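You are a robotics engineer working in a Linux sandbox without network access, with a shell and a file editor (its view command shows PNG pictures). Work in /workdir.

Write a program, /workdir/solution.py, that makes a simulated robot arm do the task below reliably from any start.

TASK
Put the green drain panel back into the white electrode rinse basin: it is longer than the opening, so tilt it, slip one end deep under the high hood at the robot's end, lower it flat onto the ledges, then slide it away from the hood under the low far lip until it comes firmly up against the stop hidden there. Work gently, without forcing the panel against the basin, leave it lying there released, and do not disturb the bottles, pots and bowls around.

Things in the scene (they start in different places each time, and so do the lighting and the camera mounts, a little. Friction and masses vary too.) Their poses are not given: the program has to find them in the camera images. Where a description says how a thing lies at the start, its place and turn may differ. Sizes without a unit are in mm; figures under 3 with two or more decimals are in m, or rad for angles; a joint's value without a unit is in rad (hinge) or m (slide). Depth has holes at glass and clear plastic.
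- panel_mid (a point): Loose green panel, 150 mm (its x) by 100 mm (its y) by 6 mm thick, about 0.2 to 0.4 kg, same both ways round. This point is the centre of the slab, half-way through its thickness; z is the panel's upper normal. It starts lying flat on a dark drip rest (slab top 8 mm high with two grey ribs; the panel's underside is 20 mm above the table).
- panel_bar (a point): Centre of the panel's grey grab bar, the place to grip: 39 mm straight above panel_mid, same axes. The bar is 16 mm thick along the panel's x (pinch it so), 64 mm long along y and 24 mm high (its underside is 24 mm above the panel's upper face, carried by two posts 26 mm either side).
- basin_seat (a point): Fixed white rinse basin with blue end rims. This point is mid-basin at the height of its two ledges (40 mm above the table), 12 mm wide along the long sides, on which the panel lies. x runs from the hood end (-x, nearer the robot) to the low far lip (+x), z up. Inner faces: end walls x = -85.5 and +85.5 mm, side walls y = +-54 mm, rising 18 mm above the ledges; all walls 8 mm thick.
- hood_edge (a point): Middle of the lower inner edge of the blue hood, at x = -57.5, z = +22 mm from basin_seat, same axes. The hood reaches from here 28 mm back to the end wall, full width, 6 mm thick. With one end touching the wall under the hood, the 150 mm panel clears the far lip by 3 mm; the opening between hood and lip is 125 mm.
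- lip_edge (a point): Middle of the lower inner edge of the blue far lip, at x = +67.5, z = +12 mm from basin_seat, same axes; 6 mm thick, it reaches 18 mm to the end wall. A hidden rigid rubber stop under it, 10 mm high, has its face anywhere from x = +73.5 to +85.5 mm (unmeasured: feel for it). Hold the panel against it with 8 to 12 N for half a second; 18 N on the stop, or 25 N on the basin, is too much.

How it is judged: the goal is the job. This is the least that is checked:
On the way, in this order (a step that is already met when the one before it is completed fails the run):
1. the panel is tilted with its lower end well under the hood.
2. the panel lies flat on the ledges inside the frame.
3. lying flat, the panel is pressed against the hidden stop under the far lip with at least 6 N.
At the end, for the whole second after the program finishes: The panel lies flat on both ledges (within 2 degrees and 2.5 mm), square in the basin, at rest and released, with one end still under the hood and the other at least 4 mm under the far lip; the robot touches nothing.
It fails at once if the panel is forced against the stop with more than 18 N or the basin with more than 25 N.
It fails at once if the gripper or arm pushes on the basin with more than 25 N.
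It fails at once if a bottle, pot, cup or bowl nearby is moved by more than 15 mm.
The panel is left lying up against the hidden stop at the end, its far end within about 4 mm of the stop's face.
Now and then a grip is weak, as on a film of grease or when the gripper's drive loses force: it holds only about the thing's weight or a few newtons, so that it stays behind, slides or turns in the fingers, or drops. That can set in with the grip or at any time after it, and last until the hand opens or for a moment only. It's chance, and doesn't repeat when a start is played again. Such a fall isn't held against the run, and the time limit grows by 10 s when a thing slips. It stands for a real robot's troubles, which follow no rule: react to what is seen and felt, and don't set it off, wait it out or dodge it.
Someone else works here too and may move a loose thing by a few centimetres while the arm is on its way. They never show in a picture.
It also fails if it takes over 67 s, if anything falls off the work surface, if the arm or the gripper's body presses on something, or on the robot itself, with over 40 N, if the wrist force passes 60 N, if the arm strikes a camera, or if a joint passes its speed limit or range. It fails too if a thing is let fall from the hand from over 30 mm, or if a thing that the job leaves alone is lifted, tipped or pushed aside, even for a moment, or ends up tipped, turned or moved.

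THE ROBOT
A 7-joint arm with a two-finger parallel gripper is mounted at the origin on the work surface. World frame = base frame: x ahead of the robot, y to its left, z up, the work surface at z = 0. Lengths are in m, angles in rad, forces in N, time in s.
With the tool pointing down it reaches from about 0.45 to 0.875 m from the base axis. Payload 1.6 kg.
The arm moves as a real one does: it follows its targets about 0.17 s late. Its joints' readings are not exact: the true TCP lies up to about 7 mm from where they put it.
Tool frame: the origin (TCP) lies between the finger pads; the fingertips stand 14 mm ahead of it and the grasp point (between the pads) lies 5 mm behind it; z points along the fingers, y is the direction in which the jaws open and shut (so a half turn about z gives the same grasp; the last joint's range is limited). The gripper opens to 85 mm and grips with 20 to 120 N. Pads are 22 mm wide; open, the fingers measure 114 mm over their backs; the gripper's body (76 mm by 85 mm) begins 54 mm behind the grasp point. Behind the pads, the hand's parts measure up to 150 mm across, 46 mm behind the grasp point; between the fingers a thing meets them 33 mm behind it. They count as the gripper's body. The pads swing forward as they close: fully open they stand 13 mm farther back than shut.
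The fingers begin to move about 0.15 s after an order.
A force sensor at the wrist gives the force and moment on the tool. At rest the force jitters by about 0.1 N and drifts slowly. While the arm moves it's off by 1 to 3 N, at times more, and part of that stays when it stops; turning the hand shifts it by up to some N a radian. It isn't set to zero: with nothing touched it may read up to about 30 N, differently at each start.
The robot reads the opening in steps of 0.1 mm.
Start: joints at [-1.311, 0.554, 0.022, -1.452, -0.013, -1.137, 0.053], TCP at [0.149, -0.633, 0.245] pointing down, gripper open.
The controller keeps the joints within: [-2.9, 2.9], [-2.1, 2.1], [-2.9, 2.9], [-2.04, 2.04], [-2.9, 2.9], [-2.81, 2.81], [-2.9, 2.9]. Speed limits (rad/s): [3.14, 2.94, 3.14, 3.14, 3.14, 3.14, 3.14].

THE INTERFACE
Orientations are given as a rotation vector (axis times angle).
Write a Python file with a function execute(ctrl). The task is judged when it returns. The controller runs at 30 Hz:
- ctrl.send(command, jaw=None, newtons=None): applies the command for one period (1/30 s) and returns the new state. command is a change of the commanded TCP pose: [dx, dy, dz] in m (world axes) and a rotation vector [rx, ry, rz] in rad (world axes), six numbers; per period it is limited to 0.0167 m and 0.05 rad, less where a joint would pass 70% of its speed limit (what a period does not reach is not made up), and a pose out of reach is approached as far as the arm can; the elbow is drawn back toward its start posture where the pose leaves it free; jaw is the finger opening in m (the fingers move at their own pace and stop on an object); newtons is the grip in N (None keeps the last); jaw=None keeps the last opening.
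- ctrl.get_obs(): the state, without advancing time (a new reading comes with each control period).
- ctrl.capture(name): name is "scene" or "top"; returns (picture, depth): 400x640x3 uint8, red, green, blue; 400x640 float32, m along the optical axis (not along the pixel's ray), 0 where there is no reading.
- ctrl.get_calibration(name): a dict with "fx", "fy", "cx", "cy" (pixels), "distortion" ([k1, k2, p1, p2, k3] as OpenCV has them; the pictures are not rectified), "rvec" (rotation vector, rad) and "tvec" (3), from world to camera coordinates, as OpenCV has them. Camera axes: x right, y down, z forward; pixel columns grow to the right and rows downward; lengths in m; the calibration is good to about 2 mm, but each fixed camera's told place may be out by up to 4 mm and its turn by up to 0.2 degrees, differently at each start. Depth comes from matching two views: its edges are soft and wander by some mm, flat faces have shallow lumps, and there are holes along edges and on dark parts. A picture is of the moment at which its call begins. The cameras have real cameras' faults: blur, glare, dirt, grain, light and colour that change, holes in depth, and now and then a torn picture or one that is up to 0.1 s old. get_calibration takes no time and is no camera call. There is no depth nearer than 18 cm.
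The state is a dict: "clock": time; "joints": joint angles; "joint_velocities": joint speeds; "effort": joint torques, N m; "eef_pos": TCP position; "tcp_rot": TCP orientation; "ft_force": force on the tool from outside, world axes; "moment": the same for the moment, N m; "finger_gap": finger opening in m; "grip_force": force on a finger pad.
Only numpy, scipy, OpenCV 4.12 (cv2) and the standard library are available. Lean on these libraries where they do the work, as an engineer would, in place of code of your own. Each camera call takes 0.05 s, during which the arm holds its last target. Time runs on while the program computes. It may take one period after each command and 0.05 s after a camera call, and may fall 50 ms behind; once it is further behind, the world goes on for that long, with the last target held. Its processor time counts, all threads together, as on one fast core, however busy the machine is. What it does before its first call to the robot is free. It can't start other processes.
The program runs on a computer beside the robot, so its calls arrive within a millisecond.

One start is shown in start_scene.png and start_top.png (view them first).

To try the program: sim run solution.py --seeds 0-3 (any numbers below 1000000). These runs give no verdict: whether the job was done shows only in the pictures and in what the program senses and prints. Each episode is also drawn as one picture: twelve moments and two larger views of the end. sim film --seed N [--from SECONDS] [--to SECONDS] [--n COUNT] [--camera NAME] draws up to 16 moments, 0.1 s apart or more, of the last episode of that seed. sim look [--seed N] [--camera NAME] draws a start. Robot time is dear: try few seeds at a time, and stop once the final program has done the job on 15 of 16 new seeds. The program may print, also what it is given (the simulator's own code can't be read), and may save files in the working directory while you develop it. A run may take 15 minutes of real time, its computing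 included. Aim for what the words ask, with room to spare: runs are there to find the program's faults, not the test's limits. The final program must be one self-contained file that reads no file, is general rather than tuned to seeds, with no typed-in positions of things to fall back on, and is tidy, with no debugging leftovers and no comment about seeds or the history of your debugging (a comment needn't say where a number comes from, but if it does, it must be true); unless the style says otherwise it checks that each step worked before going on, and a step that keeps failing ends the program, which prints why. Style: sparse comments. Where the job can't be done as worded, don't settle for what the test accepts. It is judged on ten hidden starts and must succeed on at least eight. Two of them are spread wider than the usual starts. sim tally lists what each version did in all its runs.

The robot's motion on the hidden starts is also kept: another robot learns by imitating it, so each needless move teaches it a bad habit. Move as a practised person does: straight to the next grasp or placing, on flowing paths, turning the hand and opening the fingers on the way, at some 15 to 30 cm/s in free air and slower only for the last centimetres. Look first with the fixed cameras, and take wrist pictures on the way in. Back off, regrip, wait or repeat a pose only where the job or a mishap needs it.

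```bash
cd /workdir; ls -la; sim --help; nproc; python3 -V
```

View /workdir/start_scene.png

View /workdir/start_top.png

```text
total 888
drwxr-xr-x  3 agent agent   4096 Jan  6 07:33 .
drwxr-xr-x 23 root  root    4096 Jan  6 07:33 ..
drwxr-xr-x  2 agent agent   4096 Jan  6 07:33 pics
-rw-r--r--  1 agent agent 547320 Jan  1  1970 start_scene.png
-rw-r--r--  1 agent agent 347254 Jan  1  1970 start_top.png
usage: sim [-h] {run,look,film,tally} ...

positional arguments:
  {run,look,film,tally}

options:
  -h, --help            show this help message and exit
4
Python 3.13.15
```

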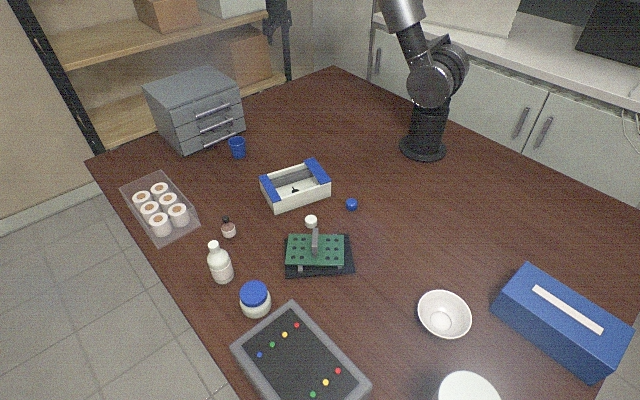

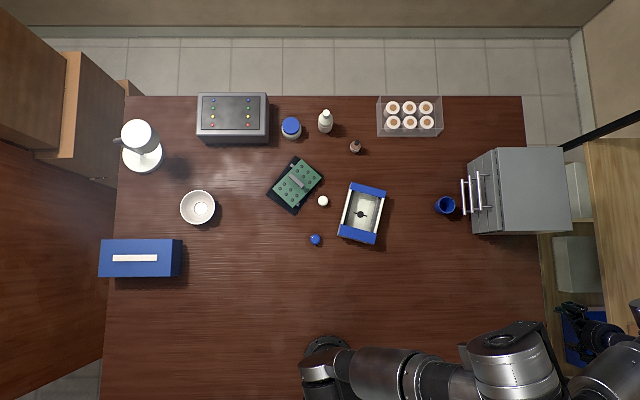

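```bash
cd /workdir; for c in run look film tally; do sim $c -h; done; ls pics; python3 -c "import matplotlib; print(matplotlib.__version__)"; python3 -c "import scipy,numpy;print(scipy.__version__,numpy.__version__)"
```

```text
usage: sim run [-h] [--seeds SEEDS] [--film] program

positional arguments:
  program

options:
  -h, --help     show this help message and exit
  --seeds SEEDS
  --film
usage: sim look [-h] [--seed SEED] [--camera CAMERA]

options:
  -h, --help       show this help message and exit
  --seed SEED
  --camera CAMERA
usage: sim film [-h] [--seed SEED] [--from START] [--to STOP] [--n N]
                [--camera CAMERA]

options:
  -h, --help       show this help message and exit
  --seed SEED
  --from START
  --to STOP
  --n N
  --camera CAMERA
usage: sim tally [-h] [program]

positional arguments:
  program

options:
  -h, --help  show this help message and exit
1.16.1 2.3.5
Traceback (most recent call last):
  File "<string>", line 1, in <module>
    import matplotlib; print(matplotlib.__version__)
    ^^^^^^^^^^^^^^^^^
ModuleNotFoundError: No module named 'matplotlib'
```

```bash
cd /workdir; mkdir -p data; cat > dump.py <<'E'
import numpy as np, pickle, os, time
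def execute(ctrl):
    o=ctrl.get_obs(); print(o)
    d={'obs':o}
    for n in ('top','scene'):
        d[n]=[ctrl.capture(n) for _ in range(4)]
        d[n+'_cal']=ctrl.get_calibration(n)
    print(d['top_cal'],d['scene_cal'],ctrl.get_obs()['clock'])
    k=len(os.listdir('/workdir/data'))
    pickle.dump(d,open(f'/workdir/data/d_{time.time():.2f}.pkl','wb'))
E
time sim run dump.py --seeds 0-7; ls data pics
```

```text
seed 0: ran (1.7 s)
  peaks (forces smoothed over 0.04 s; joint_speed as a share of its limit): {'wrist_N': 0.02, 'joint_speed': 0.0}
  printed:
    {'clock': 0.0, 'joints': array([-1.31080768,  0.55437592,  0.02247917, -1.4525287 , -0.0129252 ,
           -1.13658785,  0.05281418]), 'joint_velocities': array([-0.00077507, -0.00032378, -0.00065176, -0.00028385,  0.00042711,
            0.00158329,  0.00028996]), 'effort': array([-1.07729632e-02, -4.13066351e+01, -1.65341877e+00,  1.26545311e+01,
           -5.18439361e-01, -1.29095511e-02,  1.02830420e-02]), 'eef_pos': array([ 0.14925828, -0.63211404,  0.24443868]), 'tcp_rot': array([-2.46267633e+00,  1.94880847e+00,  2.14109568e-03]), 'ft_force': array([  3.13486183,   6.05929293, -10.15148986]), 'moment': array([ 0.20600585, -0.0086156 ,  0.05548813]), 'grip_force': 0.0, 'finger_gap': 0.08539999999999999}
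    {'fx': 343.48333333333335, 'fy': 343.48333333333335, 'cx': 319.5, 'cy': 199.5, 'distortion': array([-0.,  0.,  0.,  0.,  0.]), 'rvec': array([ 2.14282876, -2.15520377,  0.15517889]), 'tvec': array([0.02738266, 0.53223069, 1.14390072])} {'fx': 359.50000000000006, 'fy': 359.11111111111114, 'cx': 327.5388888888889, 'cy': 200.0, 'distortion': array([-5.457e-02,  6.415e-02,  2.800e-04, -1.000e-05, -2.073e-02]), 'rvec': array([ 0.93296292,  2.51788864, -1.02002753]), 'tvec': array([ 0.36203604, -0.21256206,  1.31187102])} 0.4
seed 1: ran (1.7 s)
  peaks (forces smoothed over 0.04 s; joint_speed as a share of its limit): {'wrist_N': 0.02, 'joint_speed': 0.0}
  printed:
    {'clock': 0.0, 'joints': array([-1.3107985 ,  0.55438433,  0.02246638, -1.45253784, -0.01292261,
           -1.13656358,  0.05279605]), 'joint_velocities': array([-6.50031406e-04, -6.22798163e-06,  9.79578646e-04,  4.55853547e-04,
            5.34437520e-04,  9.34251643e-04,  5.34928362e-04]), 'effort': array([-9.27239706e-03, -4.12954695e+01, -1.64805104e+00,  1.26678225e+01,
           -5.08493153e-01, -8.62116420e-03,  1.01082182e-02]), 'eef_pos': array([ 0.14925816, -0.63211567,  0.24443033]), 'tcp_rot': array([-2.46269698e+00,  1.94879390e+00,  2.13642296e-03]), 'ft_force': array([ 0.91174685, -5.75219613, -2.61704318]), 'moment': array([ 0.0193035 , -0.01949897,  0.02384395]), 'grip_force': 0.0, 'finger_gap': 0.08539999999999999}
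    {'fx': 343.48333333333335, 'fy': 343.48333333333335, 'cx': 319.5, 'cy': 199.5, 'distortion': array([-0.,  0.,  0.,  0.,  0.]), 'rvec': array([ 2.12097486, -2.16431903,  0.1605158 ]), 'tvec': array([0.0475317 , 0.53005515, 1.1637858 ])} {'fx': 359.50000000000006, 'fy': 359.11111111111114, 'cx': 327.5388888888889, 'cy': 200.0, 'distortion': array([-5.457e-02,  6.415e-02,  2.800e-04, -1.000e-05, -2.073e-02]), 'rvec': array([ 0.9705088 ,  2.48894901, -1.01897595]), 'tvec': array([ 0.34363188, -0.22709315,  1.28478172])} 0.4
seed 2: ran (1.7 s)
  peaks (forces smoothed over 0.04 s; joint_speed as a share of its limit): {'wrist_N': 0.02, 'joint_speed': 0.0}
  printed:
    {'clock': 0.0, 'joints': array([-1.31078615,  0.55438464,  0.02247228, -1.45252956, -0.01293259,
           -1.13655622,  0.05280216]), 'joint_velocities': array([ 0.00061301,  0.00033493,  0.0005688 , -0.00090722,  0.00042888,
            0.00049796,  0.00027062]), 'effort': array([-1.09743956e-02, -4.13057183e+01, -1.66473897e+00,  1.26544093e+01,
           -5.15380416e-01, -1.21517552e-02, -1.79435981e-03]), 'eef_pos': array([ 0.1492685 , -0.6321202 ,  0.24443335]), 'tcp_rot': array([-2.46272279e+00,  1.94878355e+00,  2.12216278e-03]), 'ft_force': array([-0.23408075, -2.21192748, -8.70526611]), 'moment': array([ 0.03740565, -0.12730919,  0.02928886]), 'grip_force': 0.0, 'finger_gap': 0.08539999999999999}
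    {'fx': 343.48333333333335, 'fy': 343.48333333333335, 'cx': 319.5, 'cy': 199.5, 'distortion': array([-0.,  0.,  0.,  0.,  0.]), 'rvec': array([ 2.17629845, -2.14003828,  0.18515468]), 'tvec': array([0.01614765, 0.53509638, 1.16924779])} {'fx': 359.50000000000006, 'fy': 359.11111111111114, 'cx': 327.5388888888889, 'cy': 200.0, 'distortion': array([-5.457e-02,  6.415e-02,  2.800e-04, -1.000e-05, -2.073e-02]), 'rvec': array([ 0.96050708,  2.50640022, -1.05604219]), 'tvec': array([ 0.38122824, -0.21880973,  1.31506001])} 0.4
seed 3: ran (1.7 s)
  peaks (forces smoothed over 0.04 s; joint_speed as a share of its limit): {'wrist_N': 0.02, 'joint_speed': 0.0}
  printed:
    {'clock': 0.0, 'joints': array([-1.31079505,  0.55438299,  0.02246311, -1.4525306 , -0.01291026,
           -1.13656841,  0.05280505]), 'joint_velocities': array([ 1.66678235e-04,  5.03684338e-04, -1.12359250e-04, -7.08133239e-04,
            1.46260407e-05, -2.35046082e-04,  1.59111294e-04]), 'effort': array([ 3.61636504e-04, -4.13009502e+01, -1.65890951e+00,  1.26442122e+01,
           -5.15670702e-01, -5.67093925e-03,  1.24385344e-02]), 'eef_pos': array([ 0.14926209, -0.63211617,  0.24443359]), 'tcp_rot': array([-2.46267938e+00,  1.94880724e+00,  2.12315179e-03]), 'ft_force': array([ 2.8526306 , -0.02187916,  0.24606854]), 'moment': array([-0.0059489 , -0.04165387,  0.01571282]), 'grip_force': 0.0, 'finger_gap': 0.08539999999999999}
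    {'fx': 343.48333333333335, 'fy': 343.48333333333335, 'cx': 319.5, 'cy': 199.5, 'distortion': array([-0.,  0.,  0.,  0.,  0.]), 'rvec': array([ 2.18149443, -2.13250203,  0.11416288]), 'tvec': array([0.04043395, 0.51425105, 1.18282168])} {'fx': 359.50000000000006, 'fy': 359.11111111111114, 'cx': 327.5388888888889, 'cy': 200.0, 'distortion': array([-5.457e-02,  6.415e-02,  2.800e-04, -1.000e-05, -2.073e-02]), 'rvec': array([ 0.95790133,  2.5058298 , -1.03381449]), 'tvec': array([ 0.37650525, -0.21962814,  1.30903635])} 0.4
seed 4: ran (1.7 s)
  peaks (forces smoothed over 0.04 s; joint_speed as a share of its limit): {'wrist_N': 0.02, 'joint_speed': 0.0}
  printed:
    {'clock': 0.0, 'joints': array([-1.31079634,  0.55438471,  0.02246969, -1.45252325, -0.01292069,
           -1.13656904,  0.05278514]), 'joint_velocities': array([-1.67232302e-04, -3.49358273e-04, -3.36167354e-04, -8.21957211e-05,
            3.42565976e-04,  1.13934033e-04,  1.56894318e-04]), 'effort': array([-6.96741279e-03, -4.13147547e+01, -1.66298980e+00,  1.26564569e+01,
           -5.20750089e-01,  2.54757880e-03, -4.49923399e-03]), 'eef_pos': array([ 0.14926328, -0.63212001,  0.24443534]), 'tcp_rot': array([-2.46271331e+00,  1.94877698e+00,  2.12207013e-03]), 'ft_force': array([-7.08775043, -0.58333621, -2.14938092]), 'moment': array([-0.01973665,  0.18734664,  0.07434122]), 'grip_force': 0.0, 'finger_gap': 0.08539999999999999}
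    {'fx': 343.48333333333335, 'fy': 343.48333333333335, 'cx': 319.5, 'cy': 199.5, 'distortion': array([-0.,  0.,  0.,  0.,  0.]), 'rvec': array([ 2.14813771, -2.12212068,  0.14780213]), 'tvec': array([0.03691284, 0.535271  , 1.16614794])} {'fx': 359.50000000000006, 'fy': 359.11111111111114, 'cx': 327.5388888888889, 'cy': 200.0, 'distortion': array([-5.457e-02,  6.415e-02,  2.800e-04, -1.000e-05, -2.073e-02]), 'rvec': array([ 0.98017382,  2.47453689, -1.04732658]), 'tvec': array([ 0.33148617, -0.21528095,  1.33002926])} 0.4
seed 5: ran (1.7 s)
  peaks (forces smoothed over 0.04 s; joint_speed as a share of its limit): {'wrist_N': 0.02, 'joint_speed': 0.0}
  printed:
    {'clock': 0.0, 'joints': array([-1.31079436,  0.55437499,  0.0224673 , -1.45254459, -0.01291895,
           -1.13658057,  0.05278237]), 'joint_velocities': array([-0.0003394 , -0.0007276 ,  0.0003164 , -0.00029718,  0.00039152,
           -0.00079321, -0.00033886]), 'effort': array([-2.31025352e-03, -4.13174666e+01, -1.65275632e+00,  1.26390727e+01,
           -5.22764954e-01, -1.49247231e-02,  1.48395697e-02]), 'eef_pos': array([ 0.14926007, -0.63210712,  0.24443364]), 'tcp_rot': array([-2.46270484e+00,  1.94876578e+00,  2.15156462e-03]), 'ft_force': array([ 1.40074436, -7.13209946, -1.38941647]), 'moment': array([-0.47977747, -0.04435071, -0.23287511]), 'grip_force': 0.0, 'finger_gap': 0.08539999999999999}
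    {'fx': 343.48333333333335, 'fy': 343.48333333333335, 'cx': 319.5, 'cy': 199.5, 'distortion': array([-0.,  0.,  0.,  0.,  0.]), 'rvec': array([ 2.14394923, -2.17334979,  0.16733309]), 'tvec': array([0.03466995, 0.52220937, 1.16186019])} {'fx': 359.50000000000006, 'fy': 359.11111111111114, 'cx': 327.5388888888889, 'cy': 200.0, 'distortion': array([-5.457e-02,  6.415e-02,  2.800e-04, -1.000e-05, -2.073e-02]), 'rvec': array([ 0.89391384,  2.52398971, -1.03013513]), 'tvec': array([ 0.39253471, -0.195457  ,  1.29598413])} 0.4
seed 6: ran (1.7 s)
  peaks (forces smoothed over 0.04 s; joint_speed as a share of its limit): {'wrist_N': 0.02, 'joint_speed': 0.0}
  printed:
    {'clock': 0.0, 'joints': array([-1.3108085 ,  0.55437348,  0.02246697, -1.45253454, -0.01293564,
           -1.1365578 ,  0.05279824]), 'joint_velocities': array([ 1.36356481e-04, -4.16295691e-04, -2.16478442e-04, -1.89493954e-05,
            1.88657703e-04,  6.16938882e-05,  2.37869378e-04]), 'effort': array([ 2.50158947e-03, -4.12960481e+01, -1.65294226e+00,  1.26565341e+01,
           -5.27698765e-01, -6.42839844e-03,  2.31258810e-03]), 'eef_pos': array([ 0.14924991, -0.63212186,  0.24443912]), 'tcp_rot': array([-2.46270749e+00,  1.94881470e+00,  2.12161280e-03]), 'ft_force': array([-3.17701741,  8.05258631,  0.89921747]), 'moment': array([ 0.25893261,  0.12562184, -0.20892387]), 'grip_force': 0.0, 'finger_gap': 0.08539999999999999}
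    {'fx': 343.48333333333335, 'fy': 343.48333333333335, 'cx': 319.5, 'cy': 199.5, 'distortion': array([-0.,  0.,  0.,  0.,  0.]), 'rvec': array([ 2.17055645, -2.14462498,  0.13608099]), 'tvec': array([0.01638191, 0.53666148, 1.16487808])} {'fx': 359.50000000000006, 'fy': 359.11111111111114, 'cx': 327.5388888888889, 'cy': 200.0, 'distortion': array([-5.457e-02,  6.415e-02,  2.800e-04, -1.000e-05, -2.073e-02]), 'rvec': array([ 0.9585551 ,  2.50908979, -1.01660141]), 'tvec': array([ 0.35353115, -0.22290664,  1.30583305])} 0.4
seed 7: ran (1.7 s)
  peaks (forces smoothed over 0.04 s; joint_speed as a share of its limit): {'wrist_N': 0.02, 'joint_speed': 0.0}
  printed:
    {'clock': 0.0, 'joints': array([-1.31080514,  0.55438503,  0.02246501, -1.45254812, -0.01292062,
           -1.1365776 ,  0.05279776]), 'joint_velocities': array([ 0.00011869,  0.0001054 ,  0.00075807, -0.00077389,  0.00032971,
            0.00061973, -0.0001633 ]), 'effort': array([ 1.21378164e-02, -4.13134606e+01, -1.67151244e+00,  1.26668667e+01,
           -5.21571049e-01, -2.49137489e-02,  1.11036927e-02]), 'eef_pos': array([ 0.14925123, -0.63210791,  0.24442598]), 'tcp_rot': array([-2.46267492e+00,  1.94879690e+00,  2.16739236e-03]), 'ft_force': array([ 1.69023467, -5.65747864,  0.63051532]), 'moment': array([-0.14215305, -0.0404495 , -0.03500722]), 'grip_force': 0.0, 'finger_gap': 0.08539999999999999}
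    {'fx': 343.48333333333335, 'fy': 343.48333333333335, 'cx': 319.5, 'cy': 199.5, 'distortion': array([-0.,  0.,  0.,  0.,  0.]), 'rvec': array([ 2.16467786, -2.10542856,  0.14754438]), 'tvec': array([0.03434103, 0.52908264, 1.14618314])} {'fx': 359.50000000000006, 'fy': 359.11111111111114, 'cx': 327.5388888888889, 'cy': 200.0, 'distortion': array([-5.457e-02,  6.415e-02,  2.800e-04, -1.000e-05, -2.073e-02]), 'rvec': array([ 0.95805194,  2.50685908, -1.0564981 ]), 'tvec': array([ 0.37843462, -0.21167805,  1.27273835])} 0.4
8 run
data:
d_1799220873.89.pkl
d_1799220873.98.pkl
d_1799220874.06.pkl
d_1799220874.10.pkl
d_1799220881.33.pkl
d_1799220881.38.pkl
d_1799220881.43.pkl
d_1799220881.85.pkl

pics:

real	0m15.556s
user	0m0.031s
sys	0m0.004s
```

```bash
cd /workdir; cat > viz.py <<'E'
import numpy as np, cv2, pickle, glob
from scipy.spatial.transform import Rotation as Rot
def load(): return [pickle.load(open(f,'rb')) for f in sorted(glob.glob('data/d_*.pkl'))]
def cloud(c,dep):
    K=np.array([[c['fx'],0,c['cx']],[0,c['fy'],c['cy']],[0,0,1]])
    uv=np.stack(np.meshgrid(np.arange(640.),np.arange(400.)),-1).reshape(-1,1,2)
    xy=cv2.undistortPoints(uv,K,c['distortion']).reshape(400,640,2)
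    P=np.dstack([xy,np.ones((400,640))])*dep[...,None]
    R=Rot.from_rotvec(c['rvec']).as_matrix()
    return (P-c['tvec'])@R
if __name__=='__main__':
    D=load()
    for n in('top','scene'):
        cv2.imwrite(f'all_{n}.png',np.vstack([np.hstack([d[n][0][0][...,::-1] for d in D[i:i+3]]+[np.zeros((400,640,3),np.uint8)]*(3-len(D[i:i+3]))) for i in (0,3,6)]))
    d=D[0]
    rows=[]
    for n,(x,y) in(('top',(250,140)),('scene',(230,150))):
        im,dep=d[n][0]; P=cloud(d[n+'_cal'],dep)
        z=cv2.applyColorMap(np.clip((P[...,2]+.01)/.1*255,0,255).astype(np.uint8),cv2.COLORMAP_TURBO); z[dep==0]=0
        rows.append(np.hstack([cv2.resize(a[y:y+130,x:x+160],None,fx=5,fy=5,interpolation=cv2.INTER_NEAREST) for a in (im[...,::-1],z)]))
        R=Rot.from_rotvec(d[n+'_cal']['rvec']).as_matrix(); print(-R.T@d[n+'_cal']['tvec'])
    cv2.imwrite('z.png',np.vstack(rows))
E
python3 viz.py
```

View /workdir/all_top.png

View /workdir/all_scene.png

View /workdir/z.png

```text
[0.37337299 0.03847939 1.23461254]
[0.99431519 0.55659478 0.77788717]
```

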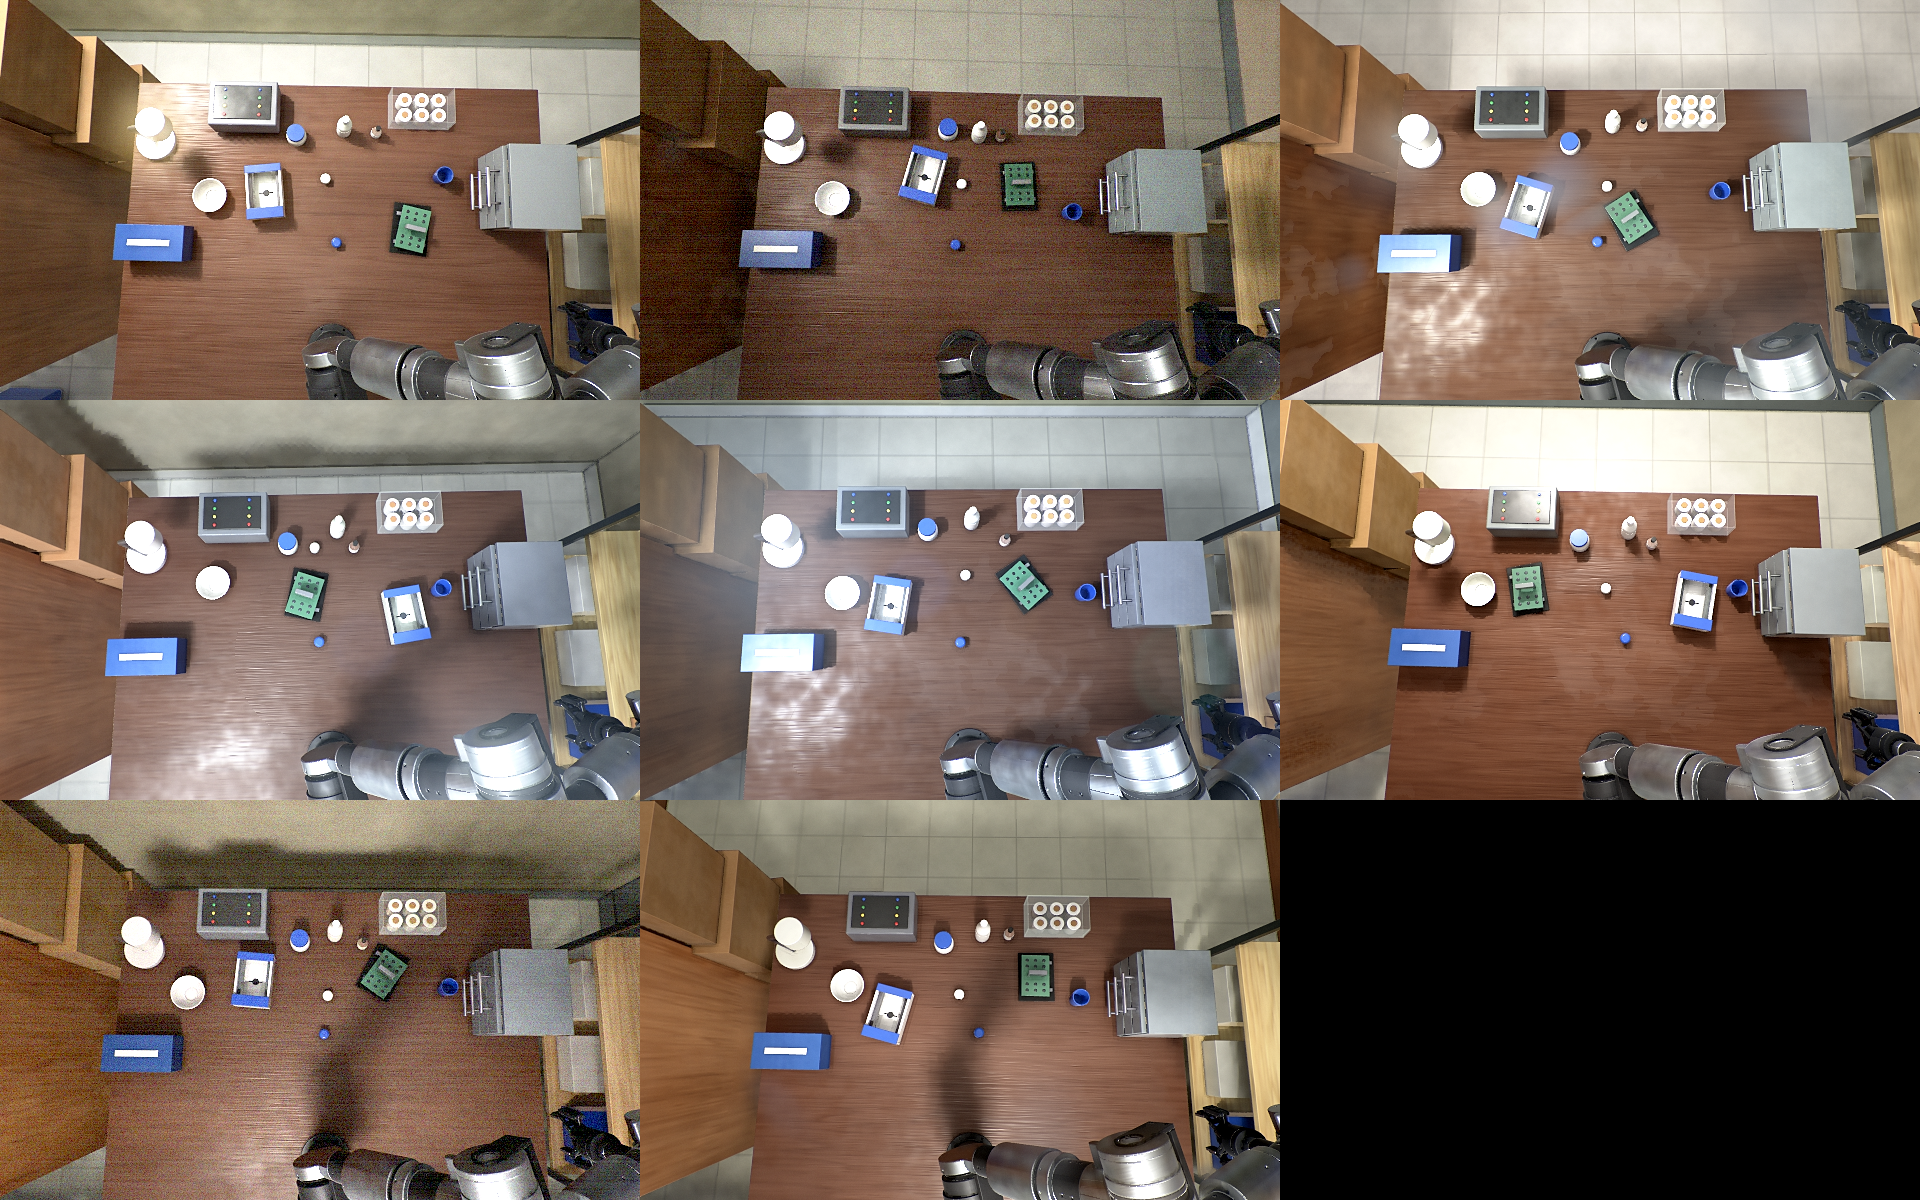

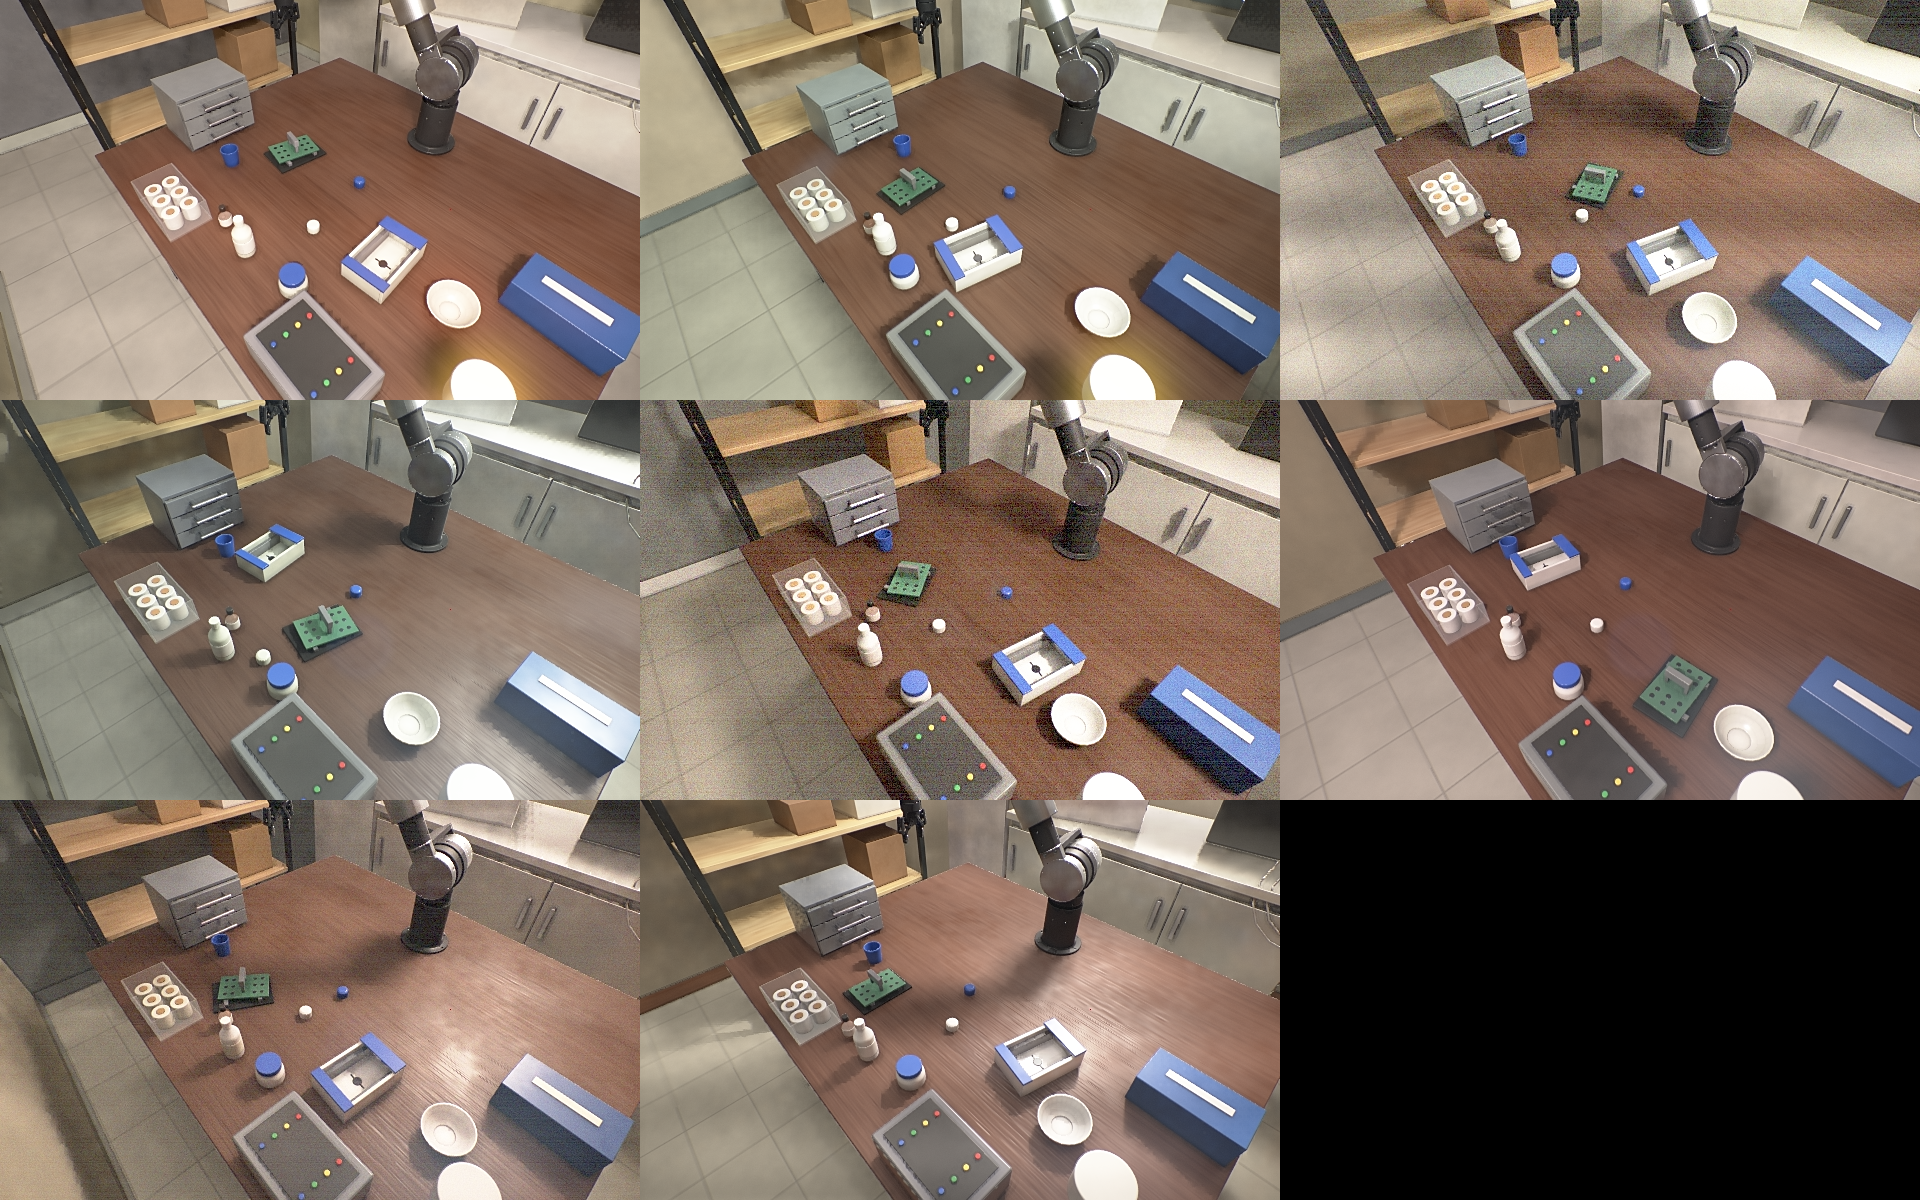

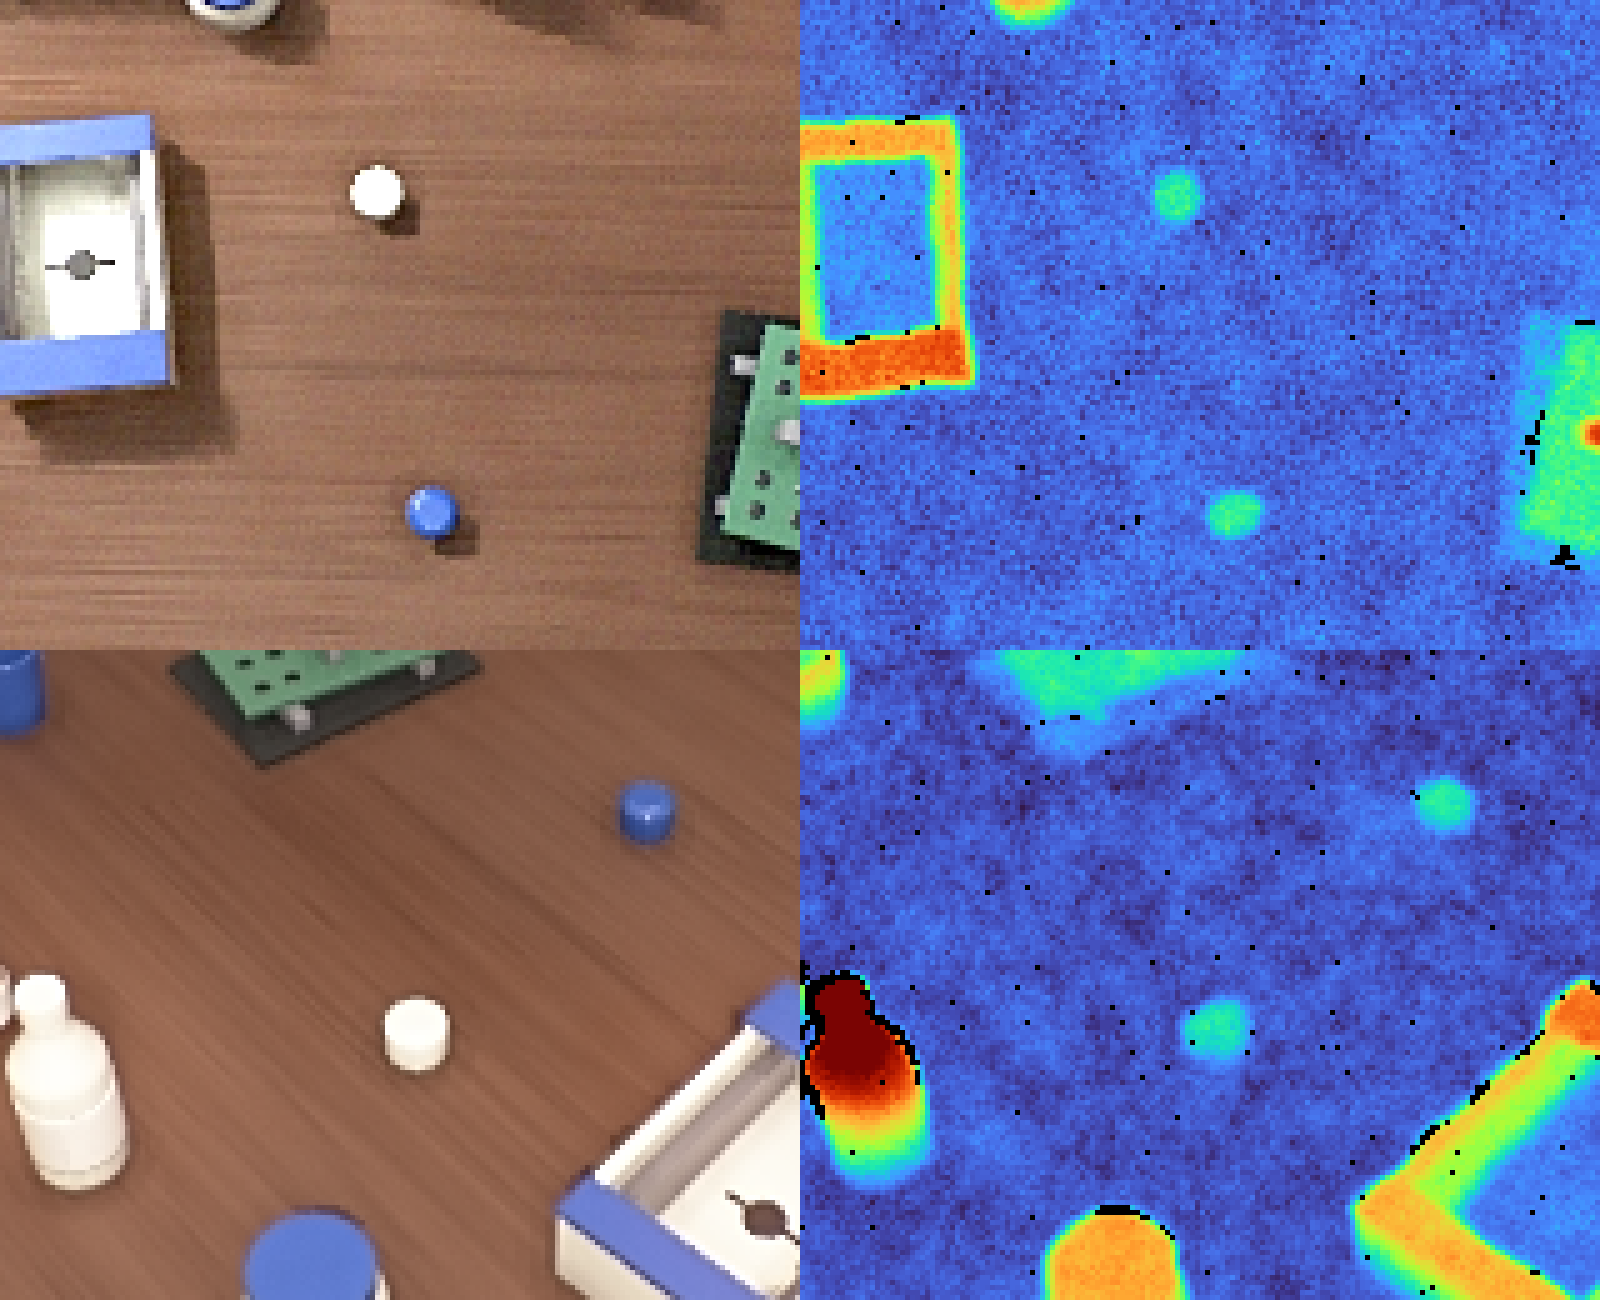

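```bash
cd /workdir; cat > v2.py <<'E'
from viz import *
D=load()
rows=[];rows2=[]
for d in D:
    r=[];r2=[]
    for n in('top','scene'):
        im,dep=d[n][0]; P=cloud(d[n+'_cal'],dep)
        f=cv2.GaussianBlur(im.astype(np.float32),(0,0),1)
        R,G,B=f.transpose(2,0,1); s=R+G+B+30
        g=(G-(R+B)/2)/s; b=(B-(R+G)/2)/s
        ok=(P[...,2]>.01)&(P[...,2]<.04)&((G-np.maximum(R,B))/s>.03)&(P[...,0]<.75)
        v,u=np.median(np.argwhere(ok),0).astype(int)
        print(n,f[ok].mean(0).round(),np.median(g[ok]).round(3),np.median(P[ok],0).round(4),end=' ')
        cr=lambda a:cv2.resize(a[v-35:v+35,u-45:u+45],None,fx=3.5,fy=3.5,interpolation=cv2.INTER_NEAREST)
        r+=[cr(im[...,::-1]),cr(cv2.applyColorMap(np.clip(128+600*(G-R)/s,0,255).astype(np.uint8),cv2.COLORMAP_TURBO)),cr(cv2.applyColorMap(np.clip((P[...,2]+.01)/.1*255,0,255).astype(np.uint8),cv2.COLORMAP_TURBO))]
        t=(abs(P[...,2])<.012)&(P[...,0]>.35)&(P[...,0]<.75)&(abs(P[...,1])<.4)
        print('plane',np.linalg.lstsq(np.c_[P[t][:,:2]-[.55,0],np.ones(t.sum())],P[t][:,2],rcond=None)[0].round(4),end=' ')
    print()
    rows.append(np.hstack(r))
cv2.imwrite('z.png',np.vstack(rows))
d=D[0]
for n in ('top','scene'):
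  print([np.abs(d[n][0][0].astype(int)-d[n][i][0]).mean() for i in range(4)],[np.median(np.abs(d[n][0][1]-d[n][i][1])) for i in range(4)])
E
python3 v2.py
```

View /workdir/z.png

```text
top [ 99. 143. 116.] 0.094 [ 0.4123 -0.2731  0.0282] plane [ 0.0001 -0.0017  0.0027] scene [ 96. 125. 100.] 0.081 [ 0.4337 -0.2608  0.0245] plane [-0.0021 -0.0003  0.0001] 
top [ 67. 101.  78.] 0.103 [ 0.5893 -0.1873  0.025 ] plane [0.0043 0.0003 0.0002] scene [ 90. 121.  96.] 0.086 [ 0.6023 -0.1715  0.0223] plane [ 0.0031  0.0031 -0.0019] 
top [126. 172. 145.] 0.078 [ 0.4687 -0.0752  0.0228] plane [-0.0018  0.0026 -0.002 ] scene [103. 135. 109.] 0.077 [ 0.4848 -0.0603  0.0305] plane [-0.0045  0.0025  0.0056] 
top [118. 175. 152.] 0.086 [0.5438 0.0918 0.0229] plane [-0.0041  0.0028 -0.0022] scene [108. 147. 122.] 0.081 [0.5671 0.0899 0.022 ] plane [ 0.0008  0.002  -0.0026] 
top [113. 179. 160.] 0.089 [ 0.5708 -0.199   0.0235] plane [-0.      0.0011 -0.0019] scene [112. 143. 114.] 0.076 [ 0.596  -0.1865  0.0249] plane [-0.0025  0.0001 -0.0001] 
top [115. 151. 127.] 0.071 [0.5553 0.3057 0.0223] plane [ 0.0032 -0.0013 -0.0023] scene [102. 125. 110.] 0.051 [0.5855 0.3145 0.0251] plane [-0.0016  0.0017 -0.0003] 
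top [69. 98. 80.] 0.086 [ 0.6246 -0.198   0.029 ] plane [ 0.0031 -0.0024  0.0042] scene [ 87. 106.  87.] 0.063 [ 0.649  -0.1906  0.027 ] plane [ 0.0063 -0.0002  0.0015] 
top [ 83. 115.  94.] 0.085 [ 0.6214 -0.2241  0.0237] plane [-0.0002  0.0005 -0.0014] scene [ 93. 118.  98.] 0.066 [ 0.6444 -0.2147  0.0247] plane [-0.0038  0.0017  0.0003] 
[np.float64(0.0), np.float64(5.026440104166666), np.float64(4.51534765625), np.float64(4.460328125)] [np.float32(0.0), np.float32(0.0029150248), np.float32(0.0029144287), np.float32(0.0029200912)]
[np.float64(0.0), np.float64(2.87483203125), np.float64(2.17259765625), np.float64(1.2794322916666667)] [np.float32(0.0), np.float32(0.00330168), np.float32(0.0033134222), np.float32(0.0033234358)]
```

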